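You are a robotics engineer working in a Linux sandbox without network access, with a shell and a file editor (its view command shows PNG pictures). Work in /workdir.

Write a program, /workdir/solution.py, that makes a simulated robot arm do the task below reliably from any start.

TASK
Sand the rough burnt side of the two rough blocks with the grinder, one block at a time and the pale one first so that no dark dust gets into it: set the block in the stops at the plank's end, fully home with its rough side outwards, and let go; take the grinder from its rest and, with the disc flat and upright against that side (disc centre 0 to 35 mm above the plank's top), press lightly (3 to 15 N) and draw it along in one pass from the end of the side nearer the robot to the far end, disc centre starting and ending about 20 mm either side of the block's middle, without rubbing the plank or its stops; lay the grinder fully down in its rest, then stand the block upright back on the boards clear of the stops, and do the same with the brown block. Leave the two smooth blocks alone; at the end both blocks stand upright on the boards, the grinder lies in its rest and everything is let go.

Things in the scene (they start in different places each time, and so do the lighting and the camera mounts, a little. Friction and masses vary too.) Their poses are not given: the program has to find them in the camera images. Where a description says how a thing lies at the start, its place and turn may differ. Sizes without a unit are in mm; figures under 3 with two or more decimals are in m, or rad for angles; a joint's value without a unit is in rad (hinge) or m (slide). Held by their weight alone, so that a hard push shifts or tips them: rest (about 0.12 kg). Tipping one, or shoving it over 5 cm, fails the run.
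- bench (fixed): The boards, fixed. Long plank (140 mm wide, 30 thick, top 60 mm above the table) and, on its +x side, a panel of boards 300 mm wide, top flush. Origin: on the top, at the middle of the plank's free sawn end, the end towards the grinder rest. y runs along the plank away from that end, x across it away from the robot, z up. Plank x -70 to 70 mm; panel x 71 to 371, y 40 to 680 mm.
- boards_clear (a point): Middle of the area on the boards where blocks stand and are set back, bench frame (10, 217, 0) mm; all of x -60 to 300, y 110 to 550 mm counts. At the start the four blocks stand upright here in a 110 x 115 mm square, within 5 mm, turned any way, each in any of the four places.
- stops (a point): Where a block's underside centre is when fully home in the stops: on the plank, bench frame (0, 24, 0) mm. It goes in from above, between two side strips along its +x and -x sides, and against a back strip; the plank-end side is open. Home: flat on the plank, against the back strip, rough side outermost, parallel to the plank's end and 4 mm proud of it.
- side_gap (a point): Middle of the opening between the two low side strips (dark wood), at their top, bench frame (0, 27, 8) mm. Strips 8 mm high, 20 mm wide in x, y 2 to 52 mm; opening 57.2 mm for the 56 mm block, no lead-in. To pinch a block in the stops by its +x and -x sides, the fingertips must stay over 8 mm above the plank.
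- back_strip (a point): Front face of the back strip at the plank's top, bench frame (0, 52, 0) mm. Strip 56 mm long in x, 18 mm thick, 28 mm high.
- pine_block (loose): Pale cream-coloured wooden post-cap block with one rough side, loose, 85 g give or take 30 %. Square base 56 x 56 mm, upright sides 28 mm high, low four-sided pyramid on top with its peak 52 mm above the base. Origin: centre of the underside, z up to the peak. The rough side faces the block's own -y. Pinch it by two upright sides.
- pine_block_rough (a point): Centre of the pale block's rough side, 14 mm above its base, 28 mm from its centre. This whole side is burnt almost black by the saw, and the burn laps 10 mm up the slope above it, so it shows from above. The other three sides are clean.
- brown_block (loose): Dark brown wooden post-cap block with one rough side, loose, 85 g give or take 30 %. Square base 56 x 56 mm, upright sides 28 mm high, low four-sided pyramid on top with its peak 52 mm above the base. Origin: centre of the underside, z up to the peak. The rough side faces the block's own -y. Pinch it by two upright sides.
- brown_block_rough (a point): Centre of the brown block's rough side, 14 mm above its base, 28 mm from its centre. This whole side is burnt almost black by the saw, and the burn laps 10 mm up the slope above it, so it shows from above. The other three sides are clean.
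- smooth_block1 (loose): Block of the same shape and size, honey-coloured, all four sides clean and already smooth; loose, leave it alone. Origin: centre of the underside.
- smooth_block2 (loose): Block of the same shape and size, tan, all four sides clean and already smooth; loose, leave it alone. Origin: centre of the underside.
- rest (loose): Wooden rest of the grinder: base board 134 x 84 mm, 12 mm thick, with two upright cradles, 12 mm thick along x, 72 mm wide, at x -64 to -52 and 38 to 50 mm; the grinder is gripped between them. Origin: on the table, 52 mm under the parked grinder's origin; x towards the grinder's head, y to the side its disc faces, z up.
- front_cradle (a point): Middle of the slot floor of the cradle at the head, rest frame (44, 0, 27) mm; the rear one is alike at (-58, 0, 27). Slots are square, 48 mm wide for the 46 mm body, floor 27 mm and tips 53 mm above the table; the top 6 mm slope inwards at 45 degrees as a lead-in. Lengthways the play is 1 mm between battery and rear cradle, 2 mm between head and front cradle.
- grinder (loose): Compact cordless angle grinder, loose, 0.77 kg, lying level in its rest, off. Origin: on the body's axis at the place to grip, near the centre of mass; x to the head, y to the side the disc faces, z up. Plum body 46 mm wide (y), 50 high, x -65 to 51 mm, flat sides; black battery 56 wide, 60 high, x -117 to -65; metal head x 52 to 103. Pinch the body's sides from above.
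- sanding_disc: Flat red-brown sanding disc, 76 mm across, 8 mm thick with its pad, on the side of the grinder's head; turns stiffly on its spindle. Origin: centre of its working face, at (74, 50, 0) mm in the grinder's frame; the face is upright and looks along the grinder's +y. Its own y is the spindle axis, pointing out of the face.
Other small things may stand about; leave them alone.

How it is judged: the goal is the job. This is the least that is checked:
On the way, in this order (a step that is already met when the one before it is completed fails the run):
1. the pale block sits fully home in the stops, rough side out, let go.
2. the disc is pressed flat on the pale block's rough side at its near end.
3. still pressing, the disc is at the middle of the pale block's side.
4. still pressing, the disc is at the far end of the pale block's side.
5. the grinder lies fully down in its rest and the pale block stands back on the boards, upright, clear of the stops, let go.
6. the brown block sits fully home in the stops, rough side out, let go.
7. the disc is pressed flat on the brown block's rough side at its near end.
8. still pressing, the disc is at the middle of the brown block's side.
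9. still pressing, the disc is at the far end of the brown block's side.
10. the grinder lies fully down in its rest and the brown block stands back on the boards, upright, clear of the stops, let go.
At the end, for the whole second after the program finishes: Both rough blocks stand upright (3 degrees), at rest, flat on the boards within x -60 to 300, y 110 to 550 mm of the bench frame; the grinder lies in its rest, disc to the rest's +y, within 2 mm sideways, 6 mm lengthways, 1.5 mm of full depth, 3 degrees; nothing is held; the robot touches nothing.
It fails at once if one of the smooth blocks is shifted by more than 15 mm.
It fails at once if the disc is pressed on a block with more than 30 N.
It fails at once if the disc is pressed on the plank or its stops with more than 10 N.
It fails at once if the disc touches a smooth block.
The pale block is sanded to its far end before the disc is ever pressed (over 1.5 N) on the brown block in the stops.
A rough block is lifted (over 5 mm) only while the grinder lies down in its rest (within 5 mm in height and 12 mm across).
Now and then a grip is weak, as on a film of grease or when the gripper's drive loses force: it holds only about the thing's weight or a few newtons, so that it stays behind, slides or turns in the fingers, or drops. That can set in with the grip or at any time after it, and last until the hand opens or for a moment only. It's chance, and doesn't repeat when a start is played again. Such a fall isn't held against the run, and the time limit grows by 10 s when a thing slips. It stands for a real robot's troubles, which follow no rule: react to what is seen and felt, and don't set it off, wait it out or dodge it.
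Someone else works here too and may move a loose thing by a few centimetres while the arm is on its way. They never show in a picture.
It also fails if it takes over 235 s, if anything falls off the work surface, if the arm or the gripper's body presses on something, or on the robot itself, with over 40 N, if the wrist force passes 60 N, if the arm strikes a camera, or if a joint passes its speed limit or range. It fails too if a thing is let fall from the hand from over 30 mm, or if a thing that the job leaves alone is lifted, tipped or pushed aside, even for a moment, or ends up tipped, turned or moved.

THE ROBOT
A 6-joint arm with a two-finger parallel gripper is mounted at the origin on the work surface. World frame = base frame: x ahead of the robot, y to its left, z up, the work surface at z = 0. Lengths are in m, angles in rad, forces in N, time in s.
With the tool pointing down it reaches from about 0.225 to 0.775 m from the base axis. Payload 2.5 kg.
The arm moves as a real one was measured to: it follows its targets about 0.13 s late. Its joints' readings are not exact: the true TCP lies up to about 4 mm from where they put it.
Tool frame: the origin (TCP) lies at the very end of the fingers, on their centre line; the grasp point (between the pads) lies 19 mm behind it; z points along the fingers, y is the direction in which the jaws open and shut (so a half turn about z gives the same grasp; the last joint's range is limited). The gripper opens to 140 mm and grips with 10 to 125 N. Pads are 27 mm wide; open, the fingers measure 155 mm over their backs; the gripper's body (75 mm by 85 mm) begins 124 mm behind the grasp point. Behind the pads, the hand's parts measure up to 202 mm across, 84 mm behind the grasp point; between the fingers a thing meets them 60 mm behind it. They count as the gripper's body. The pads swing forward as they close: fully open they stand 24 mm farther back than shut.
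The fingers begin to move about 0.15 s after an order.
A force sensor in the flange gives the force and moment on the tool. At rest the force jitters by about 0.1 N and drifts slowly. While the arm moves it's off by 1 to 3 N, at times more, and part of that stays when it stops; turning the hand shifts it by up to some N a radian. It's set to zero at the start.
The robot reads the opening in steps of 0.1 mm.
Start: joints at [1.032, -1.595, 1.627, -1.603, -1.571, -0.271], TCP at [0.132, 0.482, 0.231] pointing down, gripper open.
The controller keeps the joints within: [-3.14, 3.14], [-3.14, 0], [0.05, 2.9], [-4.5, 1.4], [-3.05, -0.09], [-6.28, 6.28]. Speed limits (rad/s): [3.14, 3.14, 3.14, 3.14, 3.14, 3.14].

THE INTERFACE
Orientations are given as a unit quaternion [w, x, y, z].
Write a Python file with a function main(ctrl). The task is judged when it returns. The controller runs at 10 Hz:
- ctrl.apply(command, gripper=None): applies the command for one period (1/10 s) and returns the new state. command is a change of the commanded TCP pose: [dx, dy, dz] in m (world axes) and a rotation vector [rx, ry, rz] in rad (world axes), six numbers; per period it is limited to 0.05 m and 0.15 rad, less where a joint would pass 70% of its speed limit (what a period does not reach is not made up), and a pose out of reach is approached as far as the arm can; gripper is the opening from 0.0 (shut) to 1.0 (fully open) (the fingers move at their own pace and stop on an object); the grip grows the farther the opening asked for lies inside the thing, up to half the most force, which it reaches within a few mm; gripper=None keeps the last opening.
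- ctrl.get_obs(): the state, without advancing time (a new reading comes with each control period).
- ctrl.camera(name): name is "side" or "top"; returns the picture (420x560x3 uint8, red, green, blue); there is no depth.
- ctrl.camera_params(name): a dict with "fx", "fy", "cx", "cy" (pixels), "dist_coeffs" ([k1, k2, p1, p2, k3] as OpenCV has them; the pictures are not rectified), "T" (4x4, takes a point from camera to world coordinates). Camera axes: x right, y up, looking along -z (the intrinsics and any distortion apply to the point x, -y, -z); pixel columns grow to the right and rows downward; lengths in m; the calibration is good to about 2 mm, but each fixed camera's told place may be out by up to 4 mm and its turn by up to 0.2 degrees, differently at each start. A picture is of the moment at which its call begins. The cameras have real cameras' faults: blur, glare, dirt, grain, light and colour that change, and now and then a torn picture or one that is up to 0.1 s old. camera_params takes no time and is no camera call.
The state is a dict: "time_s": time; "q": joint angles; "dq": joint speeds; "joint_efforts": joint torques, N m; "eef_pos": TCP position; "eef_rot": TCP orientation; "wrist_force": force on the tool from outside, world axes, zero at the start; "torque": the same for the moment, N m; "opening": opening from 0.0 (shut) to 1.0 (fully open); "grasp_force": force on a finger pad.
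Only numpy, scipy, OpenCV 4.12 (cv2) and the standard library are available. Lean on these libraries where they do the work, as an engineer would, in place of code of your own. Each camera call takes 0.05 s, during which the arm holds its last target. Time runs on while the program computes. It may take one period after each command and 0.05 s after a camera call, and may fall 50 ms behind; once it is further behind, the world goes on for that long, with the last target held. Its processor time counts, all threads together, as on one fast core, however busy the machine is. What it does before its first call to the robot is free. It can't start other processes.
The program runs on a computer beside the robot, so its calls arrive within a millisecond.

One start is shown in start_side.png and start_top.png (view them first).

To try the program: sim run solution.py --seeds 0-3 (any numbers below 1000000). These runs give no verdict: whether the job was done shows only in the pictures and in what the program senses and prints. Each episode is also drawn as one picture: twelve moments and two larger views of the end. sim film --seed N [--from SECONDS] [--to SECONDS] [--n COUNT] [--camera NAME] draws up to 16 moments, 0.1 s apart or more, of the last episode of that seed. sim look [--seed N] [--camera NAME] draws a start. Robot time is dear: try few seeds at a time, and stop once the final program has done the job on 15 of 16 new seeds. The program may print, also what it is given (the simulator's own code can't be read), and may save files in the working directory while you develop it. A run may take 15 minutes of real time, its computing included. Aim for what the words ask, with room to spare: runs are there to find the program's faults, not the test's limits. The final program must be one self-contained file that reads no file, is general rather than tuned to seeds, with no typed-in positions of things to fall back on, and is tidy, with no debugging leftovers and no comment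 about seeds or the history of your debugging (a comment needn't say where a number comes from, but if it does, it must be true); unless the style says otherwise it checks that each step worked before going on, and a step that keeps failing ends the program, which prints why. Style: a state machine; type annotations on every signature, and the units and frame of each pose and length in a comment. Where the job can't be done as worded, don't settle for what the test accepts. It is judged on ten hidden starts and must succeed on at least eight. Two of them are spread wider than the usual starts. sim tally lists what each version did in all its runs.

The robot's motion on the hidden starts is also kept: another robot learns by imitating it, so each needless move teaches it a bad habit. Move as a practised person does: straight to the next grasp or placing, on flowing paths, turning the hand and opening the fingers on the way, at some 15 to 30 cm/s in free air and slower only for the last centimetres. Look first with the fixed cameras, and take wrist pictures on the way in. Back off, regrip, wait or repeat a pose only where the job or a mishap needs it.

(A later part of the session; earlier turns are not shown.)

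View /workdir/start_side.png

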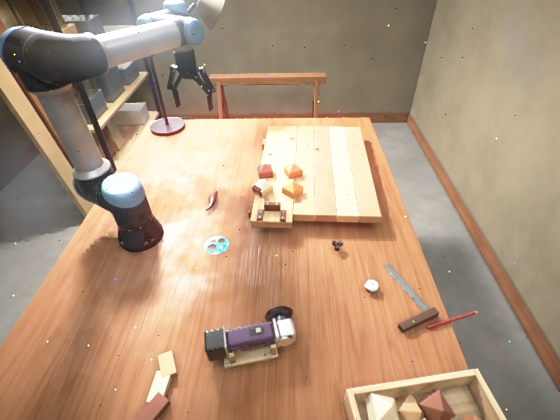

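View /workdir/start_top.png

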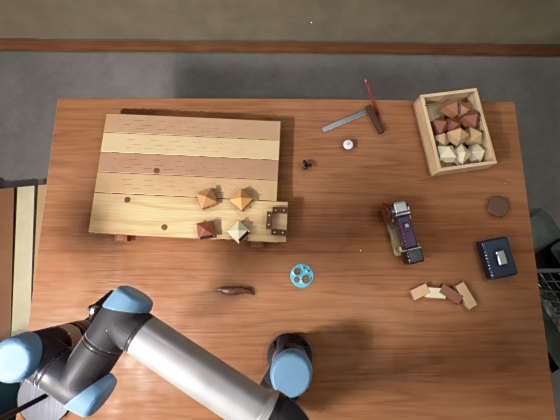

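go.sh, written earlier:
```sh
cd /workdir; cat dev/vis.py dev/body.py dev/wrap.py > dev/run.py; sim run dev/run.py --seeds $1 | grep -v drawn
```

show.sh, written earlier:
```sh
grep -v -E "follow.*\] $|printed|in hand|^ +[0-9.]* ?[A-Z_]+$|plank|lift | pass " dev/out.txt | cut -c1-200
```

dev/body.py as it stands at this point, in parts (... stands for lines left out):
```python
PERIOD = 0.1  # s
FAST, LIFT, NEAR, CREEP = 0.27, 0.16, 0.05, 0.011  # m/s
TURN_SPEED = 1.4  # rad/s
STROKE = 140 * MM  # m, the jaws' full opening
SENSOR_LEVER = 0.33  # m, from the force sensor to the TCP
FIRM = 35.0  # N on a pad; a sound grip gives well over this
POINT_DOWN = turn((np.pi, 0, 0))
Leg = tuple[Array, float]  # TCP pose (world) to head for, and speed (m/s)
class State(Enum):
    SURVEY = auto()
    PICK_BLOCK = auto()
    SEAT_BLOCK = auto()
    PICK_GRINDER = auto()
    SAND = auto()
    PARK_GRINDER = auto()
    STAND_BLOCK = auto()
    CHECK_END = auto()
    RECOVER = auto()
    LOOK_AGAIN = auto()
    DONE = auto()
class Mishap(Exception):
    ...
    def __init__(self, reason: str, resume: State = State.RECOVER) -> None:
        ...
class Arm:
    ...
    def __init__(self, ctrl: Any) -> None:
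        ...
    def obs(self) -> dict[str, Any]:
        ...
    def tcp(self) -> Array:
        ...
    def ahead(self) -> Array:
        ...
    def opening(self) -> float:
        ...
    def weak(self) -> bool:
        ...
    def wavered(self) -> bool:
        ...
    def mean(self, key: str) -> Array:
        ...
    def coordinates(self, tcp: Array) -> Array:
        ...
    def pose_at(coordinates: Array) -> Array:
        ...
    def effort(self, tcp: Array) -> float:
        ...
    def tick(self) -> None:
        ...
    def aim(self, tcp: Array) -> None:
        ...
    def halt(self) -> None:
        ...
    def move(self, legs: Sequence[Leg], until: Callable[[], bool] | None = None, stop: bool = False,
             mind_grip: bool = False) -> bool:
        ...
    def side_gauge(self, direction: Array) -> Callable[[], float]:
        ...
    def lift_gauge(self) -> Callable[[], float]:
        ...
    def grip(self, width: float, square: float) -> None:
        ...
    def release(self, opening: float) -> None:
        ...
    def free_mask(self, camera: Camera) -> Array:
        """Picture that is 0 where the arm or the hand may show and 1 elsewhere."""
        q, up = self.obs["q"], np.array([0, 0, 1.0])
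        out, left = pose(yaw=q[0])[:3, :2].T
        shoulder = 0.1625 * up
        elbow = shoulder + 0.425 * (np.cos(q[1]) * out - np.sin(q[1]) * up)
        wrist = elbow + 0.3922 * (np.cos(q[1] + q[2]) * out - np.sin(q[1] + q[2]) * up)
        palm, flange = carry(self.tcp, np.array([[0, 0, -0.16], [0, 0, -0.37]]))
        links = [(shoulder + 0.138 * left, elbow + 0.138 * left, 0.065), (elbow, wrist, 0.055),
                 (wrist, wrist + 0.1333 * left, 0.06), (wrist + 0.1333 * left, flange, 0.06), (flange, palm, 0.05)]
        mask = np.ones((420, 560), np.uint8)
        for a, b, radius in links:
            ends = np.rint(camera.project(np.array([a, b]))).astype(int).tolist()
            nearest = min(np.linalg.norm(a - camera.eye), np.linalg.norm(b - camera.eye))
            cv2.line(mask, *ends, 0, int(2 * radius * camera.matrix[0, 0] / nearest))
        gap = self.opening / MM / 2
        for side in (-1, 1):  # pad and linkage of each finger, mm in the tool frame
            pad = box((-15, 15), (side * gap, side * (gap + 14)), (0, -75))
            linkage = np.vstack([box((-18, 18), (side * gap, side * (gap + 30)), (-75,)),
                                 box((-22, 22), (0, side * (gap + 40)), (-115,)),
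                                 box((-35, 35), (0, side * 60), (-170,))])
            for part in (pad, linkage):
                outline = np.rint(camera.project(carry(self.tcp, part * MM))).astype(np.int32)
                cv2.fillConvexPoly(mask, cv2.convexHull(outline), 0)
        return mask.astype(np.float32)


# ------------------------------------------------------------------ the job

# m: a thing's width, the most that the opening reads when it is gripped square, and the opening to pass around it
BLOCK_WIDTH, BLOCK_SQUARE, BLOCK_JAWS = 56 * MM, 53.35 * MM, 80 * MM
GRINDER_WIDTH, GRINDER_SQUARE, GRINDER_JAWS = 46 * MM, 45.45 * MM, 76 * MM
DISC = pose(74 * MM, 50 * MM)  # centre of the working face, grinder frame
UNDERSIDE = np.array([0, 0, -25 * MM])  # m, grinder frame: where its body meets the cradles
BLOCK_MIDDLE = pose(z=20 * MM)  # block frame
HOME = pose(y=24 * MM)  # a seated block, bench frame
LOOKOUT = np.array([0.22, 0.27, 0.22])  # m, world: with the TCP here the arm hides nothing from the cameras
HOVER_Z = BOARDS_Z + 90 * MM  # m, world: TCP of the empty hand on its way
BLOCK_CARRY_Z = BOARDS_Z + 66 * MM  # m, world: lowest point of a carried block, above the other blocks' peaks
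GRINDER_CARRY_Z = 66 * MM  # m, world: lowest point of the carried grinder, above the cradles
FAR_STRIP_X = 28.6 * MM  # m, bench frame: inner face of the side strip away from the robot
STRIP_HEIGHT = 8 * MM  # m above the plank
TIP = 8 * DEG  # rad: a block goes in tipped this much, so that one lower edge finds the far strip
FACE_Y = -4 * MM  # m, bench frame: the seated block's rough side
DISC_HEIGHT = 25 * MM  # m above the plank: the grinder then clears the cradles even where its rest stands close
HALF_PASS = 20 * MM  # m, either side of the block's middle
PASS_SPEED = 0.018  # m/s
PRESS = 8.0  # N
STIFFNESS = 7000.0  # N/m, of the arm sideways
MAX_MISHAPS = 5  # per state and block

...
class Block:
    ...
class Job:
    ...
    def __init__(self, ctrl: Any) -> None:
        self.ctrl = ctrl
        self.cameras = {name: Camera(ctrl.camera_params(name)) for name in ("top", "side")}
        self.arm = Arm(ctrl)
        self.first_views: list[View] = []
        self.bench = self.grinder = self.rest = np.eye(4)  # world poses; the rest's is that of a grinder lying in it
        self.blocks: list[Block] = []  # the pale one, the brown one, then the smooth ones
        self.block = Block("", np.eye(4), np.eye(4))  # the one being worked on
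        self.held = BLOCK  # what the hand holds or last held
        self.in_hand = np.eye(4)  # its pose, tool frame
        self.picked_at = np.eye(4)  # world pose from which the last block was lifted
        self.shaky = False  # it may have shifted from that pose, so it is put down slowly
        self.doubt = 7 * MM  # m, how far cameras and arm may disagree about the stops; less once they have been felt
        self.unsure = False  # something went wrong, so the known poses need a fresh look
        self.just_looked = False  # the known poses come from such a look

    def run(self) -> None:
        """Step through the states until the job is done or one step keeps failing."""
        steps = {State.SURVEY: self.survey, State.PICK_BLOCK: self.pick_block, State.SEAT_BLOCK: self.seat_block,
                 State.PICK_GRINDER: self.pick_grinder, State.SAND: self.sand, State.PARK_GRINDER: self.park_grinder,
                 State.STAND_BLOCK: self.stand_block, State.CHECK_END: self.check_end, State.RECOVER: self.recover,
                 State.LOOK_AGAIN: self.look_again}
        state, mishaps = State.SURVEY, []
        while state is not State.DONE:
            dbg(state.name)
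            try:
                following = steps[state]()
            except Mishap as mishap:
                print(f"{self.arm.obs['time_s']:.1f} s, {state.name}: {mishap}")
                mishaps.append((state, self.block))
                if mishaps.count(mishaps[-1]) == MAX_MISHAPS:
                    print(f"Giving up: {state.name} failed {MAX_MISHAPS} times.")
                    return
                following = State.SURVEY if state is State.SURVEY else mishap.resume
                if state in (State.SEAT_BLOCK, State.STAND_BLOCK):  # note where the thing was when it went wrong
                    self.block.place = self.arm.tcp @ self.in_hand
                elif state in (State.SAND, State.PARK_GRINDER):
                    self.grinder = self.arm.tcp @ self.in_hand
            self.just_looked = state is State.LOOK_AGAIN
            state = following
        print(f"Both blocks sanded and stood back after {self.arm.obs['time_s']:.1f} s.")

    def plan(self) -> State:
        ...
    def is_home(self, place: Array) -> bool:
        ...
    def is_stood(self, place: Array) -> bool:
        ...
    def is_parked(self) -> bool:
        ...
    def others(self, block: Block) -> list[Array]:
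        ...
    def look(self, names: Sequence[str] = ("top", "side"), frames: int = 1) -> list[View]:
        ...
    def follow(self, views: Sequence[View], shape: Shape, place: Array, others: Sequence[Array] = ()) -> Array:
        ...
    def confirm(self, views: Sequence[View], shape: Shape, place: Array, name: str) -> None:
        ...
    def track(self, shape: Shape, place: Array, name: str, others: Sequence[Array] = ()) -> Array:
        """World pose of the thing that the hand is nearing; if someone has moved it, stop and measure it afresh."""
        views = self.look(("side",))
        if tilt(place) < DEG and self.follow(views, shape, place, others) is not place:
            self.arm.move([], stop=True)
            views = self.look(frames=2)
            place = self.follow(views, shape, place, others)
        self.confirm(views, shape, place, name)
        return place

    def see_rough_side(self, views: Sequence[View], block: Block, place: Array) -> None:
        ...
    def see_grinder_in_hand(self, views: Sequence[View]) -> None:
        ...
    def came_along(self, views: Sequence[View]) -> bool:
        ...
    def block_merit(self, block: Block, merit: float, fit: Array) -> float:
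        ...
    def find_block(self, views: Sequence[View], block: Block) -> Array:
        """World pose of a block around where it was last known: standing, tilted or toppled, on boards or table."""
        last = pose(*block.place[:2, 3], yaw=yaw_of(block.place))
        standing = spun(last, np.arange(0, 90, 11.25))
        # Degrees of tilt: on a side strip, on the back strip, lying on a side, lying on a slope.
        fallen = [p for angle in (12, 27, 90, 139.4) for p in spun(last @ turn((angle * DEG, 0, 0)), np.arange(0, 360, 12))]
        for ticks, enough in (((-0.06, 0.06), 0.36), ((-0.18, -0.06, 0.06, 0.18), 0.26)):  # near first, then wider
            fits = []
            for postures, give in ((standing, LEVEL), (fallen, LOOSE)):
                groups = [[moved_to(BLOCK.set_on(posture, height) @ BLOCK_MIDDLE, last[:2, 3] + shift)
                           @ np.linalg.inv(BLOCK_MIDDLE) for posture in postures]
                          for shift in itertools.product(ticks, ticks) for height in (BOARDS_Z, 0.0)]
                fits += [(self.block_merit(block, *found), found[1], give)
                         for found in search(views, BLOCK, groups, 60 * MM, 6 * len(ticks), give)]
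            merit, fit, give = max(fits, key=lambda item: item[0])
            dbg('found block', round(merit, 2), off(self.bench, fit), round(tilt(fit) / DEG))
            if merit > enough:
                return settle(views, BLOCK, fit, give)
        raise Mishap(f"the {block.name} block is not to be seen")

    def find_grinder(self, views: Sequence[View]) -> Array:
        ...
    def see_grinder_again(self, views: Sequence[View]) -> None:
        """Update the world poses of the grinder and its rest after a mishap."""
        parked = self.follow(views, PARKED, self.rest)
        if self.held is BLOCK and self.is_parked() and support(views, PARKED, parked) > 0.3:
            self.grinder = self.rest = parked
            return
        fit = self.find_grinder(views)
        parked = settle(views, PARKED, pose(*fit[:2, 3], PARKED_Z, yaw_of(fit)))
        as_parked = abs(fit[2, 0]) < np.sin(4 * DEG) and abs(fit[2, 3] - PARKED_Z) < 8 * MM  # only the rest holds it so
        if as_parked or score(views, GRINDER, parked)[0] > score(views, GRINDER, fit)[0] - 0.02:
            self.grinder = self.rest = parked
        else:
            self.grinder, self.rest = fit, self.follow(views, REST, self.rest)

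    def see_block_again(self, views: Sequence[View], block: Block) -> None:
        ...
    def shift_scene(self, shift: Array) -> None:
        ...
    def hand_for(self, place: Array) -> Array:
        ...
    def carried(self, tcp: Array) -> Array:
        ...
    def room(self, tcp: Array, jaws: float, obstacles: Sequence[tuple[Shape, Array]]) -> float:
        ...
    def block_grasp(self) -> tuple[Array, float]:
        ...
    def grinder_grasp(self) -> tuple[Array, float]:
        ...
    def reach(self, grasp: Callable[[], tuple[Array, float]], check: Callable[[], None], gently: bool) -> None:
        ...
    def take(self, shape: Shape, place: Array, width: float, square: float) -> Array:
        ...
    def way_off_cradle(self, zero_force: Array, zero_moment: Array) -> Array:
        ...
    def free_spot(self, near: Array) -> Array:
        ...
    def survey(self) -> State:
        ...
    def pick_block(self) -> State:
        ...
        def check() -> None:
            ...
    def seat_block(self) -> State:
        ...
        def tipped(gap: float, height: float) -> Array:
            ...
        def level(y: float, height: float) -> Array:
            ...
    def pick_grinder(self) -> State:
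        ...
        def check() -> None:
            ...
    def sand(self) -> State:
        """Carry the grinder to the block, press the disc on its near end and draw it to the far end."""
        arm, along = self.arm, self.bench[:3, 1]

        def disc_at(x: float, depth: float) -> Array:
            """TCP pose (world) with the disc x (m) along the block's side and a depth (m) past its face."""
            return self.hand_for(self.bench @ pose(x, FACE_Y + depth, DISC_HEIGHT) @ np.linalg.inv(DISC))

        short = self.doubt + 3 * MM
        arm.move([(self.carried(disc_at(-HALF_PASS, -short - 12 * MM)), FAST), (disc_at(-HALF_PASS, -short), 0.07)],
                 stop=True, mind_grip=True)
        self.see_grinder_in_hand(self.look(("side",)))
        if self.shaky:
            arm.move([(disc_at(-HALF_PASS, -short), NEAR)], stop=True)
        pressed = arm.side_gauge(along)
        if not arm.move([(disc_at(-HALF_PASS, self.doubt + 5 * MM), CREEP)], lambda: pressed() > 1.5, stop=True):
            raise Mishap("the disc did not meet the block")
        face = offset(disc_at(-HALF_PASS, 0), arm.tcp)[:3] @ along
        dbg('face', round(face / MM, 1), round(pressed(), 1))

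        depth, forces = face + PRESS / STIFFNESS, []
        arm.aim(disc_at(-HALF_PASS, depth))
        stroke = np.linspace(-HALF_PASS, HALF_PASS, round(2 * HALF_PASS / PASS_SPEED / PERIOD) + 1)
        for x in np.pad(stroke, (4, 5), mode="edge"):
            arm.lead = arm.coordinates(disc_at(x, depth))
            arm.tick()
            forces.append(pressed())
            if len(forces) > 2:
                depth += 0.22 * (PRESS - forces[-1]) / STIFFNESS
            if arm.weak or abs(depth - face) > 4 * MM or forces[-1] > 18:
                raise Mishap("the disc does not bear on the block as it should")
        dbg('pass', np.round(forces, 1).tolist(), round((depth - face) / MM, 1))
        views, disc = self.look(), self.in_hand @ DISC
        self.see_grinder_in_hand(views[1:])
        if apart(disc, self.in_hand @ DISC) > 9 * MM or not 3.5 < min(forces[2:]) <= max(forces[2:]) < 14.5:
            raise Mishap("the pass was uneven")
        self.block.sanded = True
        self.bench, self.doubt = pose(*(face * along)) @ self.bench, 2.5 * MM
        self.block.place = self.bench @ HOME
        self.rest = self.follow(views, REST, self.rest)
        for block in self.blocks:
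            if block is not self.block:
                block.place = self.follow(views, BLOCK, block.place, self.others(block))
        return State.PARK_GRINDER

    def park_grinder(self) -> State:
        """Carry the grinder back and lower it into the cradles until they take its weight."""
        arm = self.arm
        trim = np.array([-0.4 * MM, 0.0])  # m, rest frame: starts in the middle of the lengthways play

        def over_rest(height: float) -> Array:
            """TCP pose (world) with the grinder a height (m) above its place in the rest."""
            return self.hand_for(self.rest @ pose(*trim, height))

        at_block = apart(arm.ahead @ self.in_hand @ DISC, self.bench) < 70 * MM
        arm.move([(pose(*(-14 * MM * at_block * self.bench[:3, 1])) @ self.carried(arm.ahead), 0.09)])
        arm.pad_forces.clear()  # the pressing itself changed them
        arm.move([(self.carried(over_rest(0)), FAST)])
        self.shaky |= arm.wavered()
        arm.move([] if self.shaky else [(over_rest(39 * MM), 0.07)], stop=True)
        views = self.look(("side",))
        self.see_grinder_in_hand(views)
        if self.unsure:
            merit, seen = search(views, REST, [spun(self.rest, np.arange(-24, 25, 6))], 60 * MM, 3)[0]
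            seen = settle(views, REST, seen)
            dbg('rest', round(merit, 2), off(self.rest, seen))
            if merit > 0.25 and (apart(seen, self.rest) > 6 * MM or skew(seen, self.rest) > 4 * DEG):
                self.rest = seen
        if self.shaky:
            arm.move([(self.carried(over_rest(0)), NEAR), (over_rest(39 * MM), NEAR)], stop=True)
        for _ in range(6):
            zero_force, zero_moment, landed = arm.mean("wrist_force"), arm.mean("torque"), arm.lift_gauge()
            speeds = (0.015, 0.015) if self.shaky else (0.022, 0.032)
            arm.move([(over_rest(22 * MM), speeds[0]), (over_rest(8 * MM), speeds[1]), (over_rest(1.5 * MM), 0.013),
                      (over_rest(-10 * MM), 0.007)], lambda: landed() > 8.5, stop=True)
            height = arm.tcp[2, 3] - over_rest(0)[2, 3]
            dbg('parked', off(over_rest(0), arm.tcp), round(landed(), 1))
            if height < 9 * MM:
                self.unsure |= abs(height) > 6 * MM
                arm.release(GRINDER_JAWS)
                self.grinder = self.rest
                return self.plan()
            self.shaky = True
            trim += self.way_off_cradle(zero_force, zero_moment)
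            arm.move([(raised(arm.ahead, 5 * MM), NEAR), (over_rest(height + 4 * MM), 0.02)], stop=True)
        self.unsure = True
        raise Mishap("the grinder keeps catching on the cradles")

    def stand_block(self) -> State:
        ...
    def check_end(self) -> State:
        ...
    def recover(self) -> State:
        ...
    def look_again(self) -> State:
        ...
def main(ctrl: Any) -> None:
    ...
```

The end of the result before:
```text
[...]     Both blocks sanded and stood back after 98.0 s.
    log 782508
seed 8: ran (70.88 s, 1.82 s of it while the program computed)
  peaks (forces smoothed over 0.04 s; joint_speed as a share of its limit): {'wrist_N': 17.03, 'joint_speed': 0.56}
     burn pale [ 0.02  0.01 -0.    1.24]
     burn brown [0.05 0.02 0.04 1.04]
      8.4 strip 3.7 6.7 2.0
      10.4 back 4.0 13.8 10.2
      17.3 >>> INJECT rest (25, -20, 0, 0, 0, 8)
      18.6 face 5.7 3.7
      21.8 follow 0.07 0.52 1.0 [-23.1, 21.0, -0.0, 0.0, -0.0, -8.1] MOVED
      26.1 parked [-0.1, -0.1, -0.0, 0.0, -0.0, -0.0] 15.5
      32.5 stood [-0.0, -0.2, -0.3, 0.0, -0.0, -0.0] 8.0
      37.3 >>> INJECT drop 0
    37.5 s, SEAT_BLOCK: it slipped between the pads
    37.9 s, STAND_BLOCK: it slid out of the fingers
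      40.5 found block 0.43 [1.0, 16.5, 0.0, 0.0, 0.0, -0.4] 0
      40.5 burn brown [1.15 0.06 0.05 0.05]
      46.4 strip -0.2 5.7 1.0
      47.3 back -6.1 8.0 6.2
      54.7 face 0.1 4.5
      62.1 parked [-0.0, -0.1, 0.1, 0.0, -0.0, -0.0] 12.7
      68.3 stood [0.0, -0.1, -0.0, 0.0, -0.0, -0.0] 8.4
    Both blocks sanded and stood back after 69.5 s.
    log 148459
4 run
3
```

```bash
cd /workdir; python3 - <<'E'
s=open('dev/body.py').read()
def rep(a,b):
    global s
    assert s.count(a)==1,(s.count(a),a)
    s=s.replace(a,b)
rep("FACE_Y = -4 * MM  # m, bench frame: the seated block's rough side\n","")
rep("pose(x, FACE_Y + depth,","pose(x, self.face_y + depth,")
rep('''        self.bench, self.doubt = pose(*(face * along)) @ self.bench, 2.5 * MM
        self.block.place = self.bench @ HOME
''','''        self.face_y, self.doubt = self.face_y + face, 2.5 * MM
        self.report(f"{self.block.name} block sanded with {min(forces[2:]):.1f} to {max(forces[2:]):.1f} N")
''')
rep("        self.doubt = 7 * MM","        self.face_y = -4 * MM  # m, bench frame: a seated block's rough side, as drawn and later as felt\n        self.doubt = 7 * MM")
rep("((-0.06, 0.06), 0.36)","((-0.06, 0.06), 0.4)")
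rep('''                self.grinder = self.rest
                return self.plan()''','''                self.grinder = self.rest = self.rest @ pose(*(trim - PLAY_MIDDLE))
                return self.plan()''')
rep("trim = np.array([-0.4 * MM, 0.0])  # m, rest frame: starts in the middle of the lengthways play","trim = PLAY_MIDDLE.copy()  # m, rest frame: where the grinder is aimed")
rep("BLOCK_MIDDLE = ","PLAY_MIDDLE = np.array([-0.4 * MM, 0.0])  # m, rest frame: middle of the parked grinder's play\nBLOCK_MIDDLE = ")
rep('''print(f"{self.arm.obs['time_s']:.1f} s, {state.name}: {mishap}")''','''self.report(f"{state.name}: {mishap}")''')
rep('''print(f"Giving up: {state.name} failed {MAX_MISHAPS} times.")''','''self.report(f"giving up, {state.name} has failed {MAX_MISHAPS} times")''')
rep('''        print(f"Both blocks sanded and stood back after {self.arm.obs['time_s']:.1f} s.")
''','''        self.report("done: both blocks stand on the boards and the grinder lies in its rest")

    def report(self, text: str) -> None:
        """Print a line with the time."""
        print(f"{self.arm.obs['time_s']:5.1f} s  {text}")
''')
rep('''            self.arm.move([], stop=True)
            views = self.look(frames=2)''','''            self.report(f"the {name} has been moved")
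            self.arm.move([], stop=True)
            views = self.look(frames=2)''')
rep('''        shoulder = 0.1625 * up
''','''        shoulder = 0.1625 * up  # joint centres and link radii in m, world
''')
open('dev/body.py','w').write(s)
s=open('dev/vis.py').read()
s='''"""Sand the burnt side of the pale block, then of the brown one, with the grinder.

Things are found by fitting their edges to both cameras' pictures; the last millimetres are found by touch.
A pose is a 4x4 matrix that takes points from a thing's own frame to the frame named with it. The world frame is
the robot's base frame. Lengths are in m, angles in rad and forces in N, unless a comment says mm or degrees.
"""
'''+s
open('dev/vis.py','w').write(s)
E
echo "FAULTS = {}" > dev/faults.py
cat > dev/build.sh <<'E'
cd /workdir; cat dev/vis.py dev/body.py | grep -v '^ *dbg(' > solution.py; python3 -c "import ast;ast.parse(open('solution.py').read())"
E
sh dev/build.sh; wc -l solution.py; awk 'length>120{print FILENAME":"FNR": "length}' solution.py; sh dev/go.sh 100-107 > dev/out.txt; sh dev/show.sh | grep -v -E "burn|stood|parked \[-?0.[0-9], -?0.[0-9], -?0"; grep burn dev/out.txt; grep follow dev/out.txt | awk '{print $3/$5}' | sort -n | head -5 | xargs
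```

```text
1258 solution.py
solution.py:798: 124
solution.py:900: 121
solution.py:1004: 122
seed 100: ran (59.88 s, 0.78 s of it while the program computed)
  peaks (forces smoothed over 0.04 s; joint_speed as a share of its limit): {'wrist_N': 14.62, 'joint_speed': 0.49}
      7.7 strip 4.6 7.2 1.3
      9.3 back 2.5 10.6 3.0
      17.1 face 7.7 4.0
     20.3 s  pale block sanded with 7.6 to 8.3 N
      35.8 strip 0.1 2.8 0.0
      37.6 back 3.8 11.3 5.9
      44.3 face 0.0 4.3
     47.5 s  brown block sanded with 7.7 to 8.4 N
     58.5 s  done: both blocks stand on the boards and the grinder lies in its rest
    log 651220
seed 101: ran (65.44 s, 1.04 s of it while the program computed)
  peaks (forces smoothed over 0.04 s; joint_speed as a share of its limit): {'wrist_N': 15.89, 'joint_speed': 0.52}
      7.8 strip 2.9 3.8 1.4
      9.4 back -0.3 11.2 10.3
      17.4 face 2.6 2.3
     20.6 s  pale block sanded with 7.8 to 8.1 N
      37.9 strip 0.7 7.2 2.8
      39.7 back 2.2 13.4 4.5
     44.9 s  PICK_GRINDER: the grinder slid between the pads as it was lifted
      48.7 face 0.3 3.5
     51.9 s  brown block sanded with 8.0 to 8.2 N
     64.0 s  done: both blocks stand on the boards and the grinder lies in its rest
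    log 555151
seed 102: ran (71.58 s, 2.12 s of it while the program computed)
  peaks (forces smoothed over 0.04 s; joint_speed as a share of its limit): {'wrist_N': 25.77, 'joint_speed': 0.28}
      8.3 strip 0.9 3.4 0.0
      10.5 back 4.5 14.7 9.6
      18.6 face 3.3 6.0
     21.8 s  pale block sanded with 7.8 to 9.8 N
     30.4 s  STAND_BLOCK: it slid out of the fingers
      33.1 found block 0.5 [1.4, 23.2, 0.0, 0.0, 0.0, -3.2] 0
      46.1 strip 0.1 3.4 1.1
      47.4 back -2.0 8.9 7.4
      54.9 face 0.0 5.9
     58.1 s  brown block sanded with 7.8 to 9.8 N
     70.2 s  done: both blocks stand on the boards and the grinder lies in its rest
    log 864423
seed 103: ran (131.15 s, 2.05 s of it while the program computed)
  peaks (forces smoothed over 0.04 s; joint_speed as a share of its limit): {'wrist_N': 12.42, 'joint_speed': 0.49}
      6.3 s  SEAT_BLOCK: it slipped between the pads
      10.8 found block 0.55 [111.2, 179.2, 0.0, 0.0, 0.0, -106.8] 0
      19.3 strip 6.1 4.1 2.1
      20.1 back -13.2 14.4 4.8
      27.0 face -7.7 5.3
     30.2 s  pale block sanded with 7.6 to 8.6 N
      32.1 in-hand pose changed [-0.8, -0.0, 10.3, -0.0, 1.4, -0.0]
      35.0 parked [-0.0, 0.3, -11.4, -0.0, 0.0, -0.0] 9.0
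      35.9 caught [ 0.5  1.5 12.7] -60 -7
      37.9 parked [-0.0, 0.3, -11.4, -0.1, 0.1, -0.0] 8.5
      38.6 caught [ 0.7  1.9 12.8] -66 -8
      40.8 parked [-0.3, 0.0, -10.9, 0.0, -0.0, -0.0] 17.0
      41.5 caught [ 0.7  1.2 11.2] -53 2
      43.8 parked [-0.2, 0.2, -10.4, -0.0, 0.0, -0.0] 15.5
      44.5 caught [ 0.4  0.9 14.7] -67 -5
      46.6 parked [-0.2, 0.2, -10.5, -0.0, 0.0, -0.0] 13.6
      47.5 caught [ 0.2  0.7 13.3] -67 3
      49.5 parked [-0.2, 0.2, -10.5, -0.0, 0.0, -0.0] 13.2
      50.4 caught [-1.   0.8 12.9] -40 2
     50.9 s  PARK_GRINDER: the grinder keeps catching on the cradles
      52.1 rest 0.31 [-10.4, 6.2, 0.0, -0.0, 0.0, -0.2]
      55.4 parked [-0.2, 0.2, -10.4, -0.0, 0.0, 0.0] 14.6
      56.1 caught [-0.7  0.7 14.5] -41 -4
      58.2 parked [-0.2, 0.1, -10.5, -0.0, 0.0, -0.0] 14.0
      59.0 caught [-0.4  1.4 13.7] -48 -4
      61.1 parked [-0.2, 0.1, -10.5, -0.0, 0.0, -0.0] 14.1
      62.0 caught [ 0.2  1.8 13.8] -66 -14
      64.2 parked [-0.2, 0.2, -10.4, -0.0, 0.0, -0.0] 14.5
      65.0 caught [-1.2  1.1 15. ] -35 -4
      67.2 parked [-0.2, 0.1, -10.5, -0.0, 0.0, -0.0] 13.3
      68.0 caught [-0.1  0.7 13.6] -61 8
      70.0 parked [-0.2, 0.2, -10.4, -0.0, 0.0, -0.0] 13.2
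      70.8 caught [-0.4  0.3 13.4] -52 12
     71.5 s  PARK_GRINDER: the grinder keeps catching on the cradles
      72.7 rest 0.3 [-11.2, 9.5, 0.0, 0.0, -0.0, 1.4]
      74.2 parked [-0.9, -0.1, -34.6, 0.0, -0.0, -0.0] 15.7
      75.0 caught [-2.4  0.3 13.9] 46 33
      76.2 parked [-0.6, 0.3, -35.1, -0.0, 0.0, 0.0] 8.9
      77.0 caught [-0.7  0.1 10.7] 22 22
      79.8 parked [-0.2, 0.2, -10.4, -0.0, 0.0, -0.0] 15.4
      80.7 caught [ 0.5  0.6 15.1] -62 -3
      82.8 parked [-0.2, 0.2, -10.4, -0.0, 0.0, -0.0] 13.4
      83.7 caught [ 0.   0.8 13.4] -59 3
      85.8 parked [-0.2, 0.2, -10.5, -0.0, 0.0, -0.0] 13.5
      86.5 caught [-0.2  0.6 12.6] -57 5
      88.7 parked [-0.2, 0.2, -10.4, -0.0, 0.0, -0.0] 14.3
      89.5 caught [-0.1  0.5 13.9] -57 7
     90.0 s  PARK_GRINDER: the grinder keeps catching on the cradles
      91.2 rest 0.3 [-5.5, 2.6, 0.0, 0.0, -0.0, 2.1]
      92.7 parked [-0.9, -0.0, -34.6, 0.0, -0.0, -0.0] 15.5
      93.5 caught [-0.9  0.6 12.9] 23 21
      96.2 parked [-0.2, 0.2, -10.4, -0.0, 0.0, -0.0] 12.7
      97.0 caught [ 0.2  0.4 12.7] -76 -2
      99.2 parked [-0.2, 0.2, -10.5, -0.0, 0.0, -0.0] 14.0
      100.0 caught [-0.2  1.5 14.3] -54 -9
      102.2 parked [-0.3, 0.1, -10.5, -0.0, 0.0, -0.0] 14.2
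      103.0 caught [-0.2  1.  13.6] -56 -1
      105.0 parked [-0.2, 0.2, -10.4, -0.0, 0.0, -0.0] 14.1
      105.8 caught [-0.3  0.3 14.1] -51 10
      108.0 parked [-0.2, 0.1, -10.5, -0.0, 0.0, -0.0] 14.1
      108.8 caught [ 0.5  1.3 13.4] -72 -8
    109.2 s  PARK_GRINDER: the grinder keeps catching on the cradles
      110.5 rest 0.31 [-8.3, 4.6, 0.0, -0.0, -0.0, -0.6]
      113.7 parked [-0.2, 0.2, -10.4, -0.0, 0.0, -0.0] 14.2
      114.5 caught [-0.   0.5 14.3] -52 -5
      116.5 parked [-0.2, 0.2, -10.4, -0.0, 0.0, -0.0] 13.7
      117.3 caught [ 0.2  0.8 14. ] -55 3
      119.5 parked [-0.2, 0.1, -10.4, -0.0, 0.0, -0.0] 13.7
      120.3 caught [ 0.1  1.3 14.1] -60 -8
      122.5 parked [-0.2, 0.2, -10.4, -0.0, 0.0, -0.0] 13.4
      123.2 caught [ 0.4  1.2 13.4] -67 -10
      125.3 parked [-0.2, 0.2, -10.4, -0.0, 0.0, 0.0] 13.3
      126.2 caught [-0.1  1.5 13.9] -54 -14
      128.4 parked [-0.2, 0.2, -10.4, -0.0, 0.0, -0.0] 14.5
      129.2 caught [-0.1  1.6 15.6] -54 -16
    129.8 s  PARK_GRINDER: the grinder keeps catching on the cradles
    129.8 s  giving up, PARK_GRINDER has failed 5 times
    log 073593
seed 104: ran (62.29 s, 0.99 s of it while the program computed)
  peaks (forces smoothed over 0.04 s; joint_speed as a share of its limit): {'wrist_N': 11.03, 'joint_speed': 0.41}
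      8.2 strip 7.3 1.6 0.4
      9.8 back 0.0 9.7 8.3
      17.6 face 2.4 3.7
     20.8 s  pale block sanded with 7.8 to 8.1 N
      37.0 strip 0.2 1.4 0.9
      38.6 back 1.3 10.1 4.1
      45.9 face 0.1 4.1
     49.1 s  brown block sanded with 7.8 to 8.1 N
     60.9 s  done: both blocks stand on the boards and the grinder lies in its rest
    log 364560
seed 105: ran (69.63 s, 1.63 s of it while the program computed)
  peaks (forces smoothed over 0.04 s; joint_speed as a share of its limit): {'wrist_N': 12.75, 'joint_speed': 0.48}
      5.0 s  PICK_BLOCK: the block slid between the pads as it was lifted
      7.4 s  PICK_BLOCK: the block slid between the pads as it was lifted
      12.7 strip 1.4 7.9 1.7
      14.1 back -0.1 10.1 3.8
      21.4 face -0.1 5.3
     24.6 s  pale block sanded with 7.6 to 8.3 N
      41.1 strip -0.2 6.2 2.3
      42.9 back -1.4 15.5 4.4
      46.5 found block 0.45 [-0.7, 22.3, 0.0, 0.0, 0.0, -0.4] 0
      54.1 face 0.0 4.7
     57.3 s  brown block sanded with 7.7 to 8.4 N
     68.2 s  done: both blocks stand on the boards and the grinder lies in its rest
    log 458242
seed 106: ran (61.8 s, 1.0 s of it while the program computed)
  peaks (forces smoothed over 0.04 s; joint_speed as a share of its limit): {'wrist_N': 11.04, 'joint_speed': 0.57}
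      8.6 strip 2.0 2.0 -0.7
      10.6 back 3.9 13.1 2.9
      18.8 face 6.5 5.3
     22.0 s  pale block sanded with 7.7 to 8.3 N
      37.3 strip 0.7 6.9 2.3
      38.5 back -1.0 8.3 5.4
      45.6 face -0.1 5.0
     48.8 s  brown block sanded with 7.7 to 8.3 N
     60.4 s  done: both blocks stand on the boards and the grinder lies in its rest
    log 733952
seed 107: ran (76.24 s, 2.49 s of it while the program computed)
  peaks (forces smoothed over 0.04 s; joint_speed as a share of its limit): {'wrist_N': 25.57, 'joint_speed': 0.4}
      9.5 strip 4.8 5.9 2.0
      10.9 back -2.0 11.5 8.0
      19.7 face 5.4 5.9
     22.9 s  pale block sanded with 7.9 to 8.9 N
     31.9 s  STAND_BLOCK: it slid out of the fingers
      34.6 found block 0.48 [1.7, 24.0, 0.0, 0.0, 0.0, -2.6] 0
      47.6 strip -0.8 1.9 1.2
      49.4 back 1.2 13.2 3.3
     55.2 s  PICK_GRINDER: the grinder slid between the pads as it was lifted
      59.2 face 0.1 4.4
     62.4 s  brown block sanded with 7.9 to 8.5 N
     74.8 s  done: both blocks stand on the boards and the grinder lies in its rest
    log 359172
8 run
     burn pale [ 2.37  0.06  0.04 -0.01]
     burn brown [0.08 0.01 0.01 1.72]
     burn pale [ 2.03  0.   -0.01  0.02]
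     burn brown [0.11 0.02 0.02 1.28]
     burn pale [ 0.04  0.46 -0.   -0.02]
     burn brown [0.98 0.03 0.06 0.07]
     burn pale [ 0.21  0.01  0.48 -0.01]
     burn brown [0.03 0.   0.   0.13]
      10.8 burn pale [0.57 0.   0.07 0.01]
     burn pale [1.85 0.04 0.03 0.01]
     burn brown [0.07 0.02 0.06 1.49]
     burn pale [ 1.08  0.04  0.   -0.02]
     burn brown [0.1  0.21 0.01 0.01]
      46.5 burn brown [0.8  0.05 0.08 0.06]
     burn pale [-0.02 -0.01  0.07  2.15]
     burn brown [ 1.43 -0.01  0.06  0.09]
     burn pale [ 0.1  -0.01 -0.    2.22]
     burn brown [0.49 0.   0.02 0.07]
0.32 0.325581 0.35 0.375 0.385542
```

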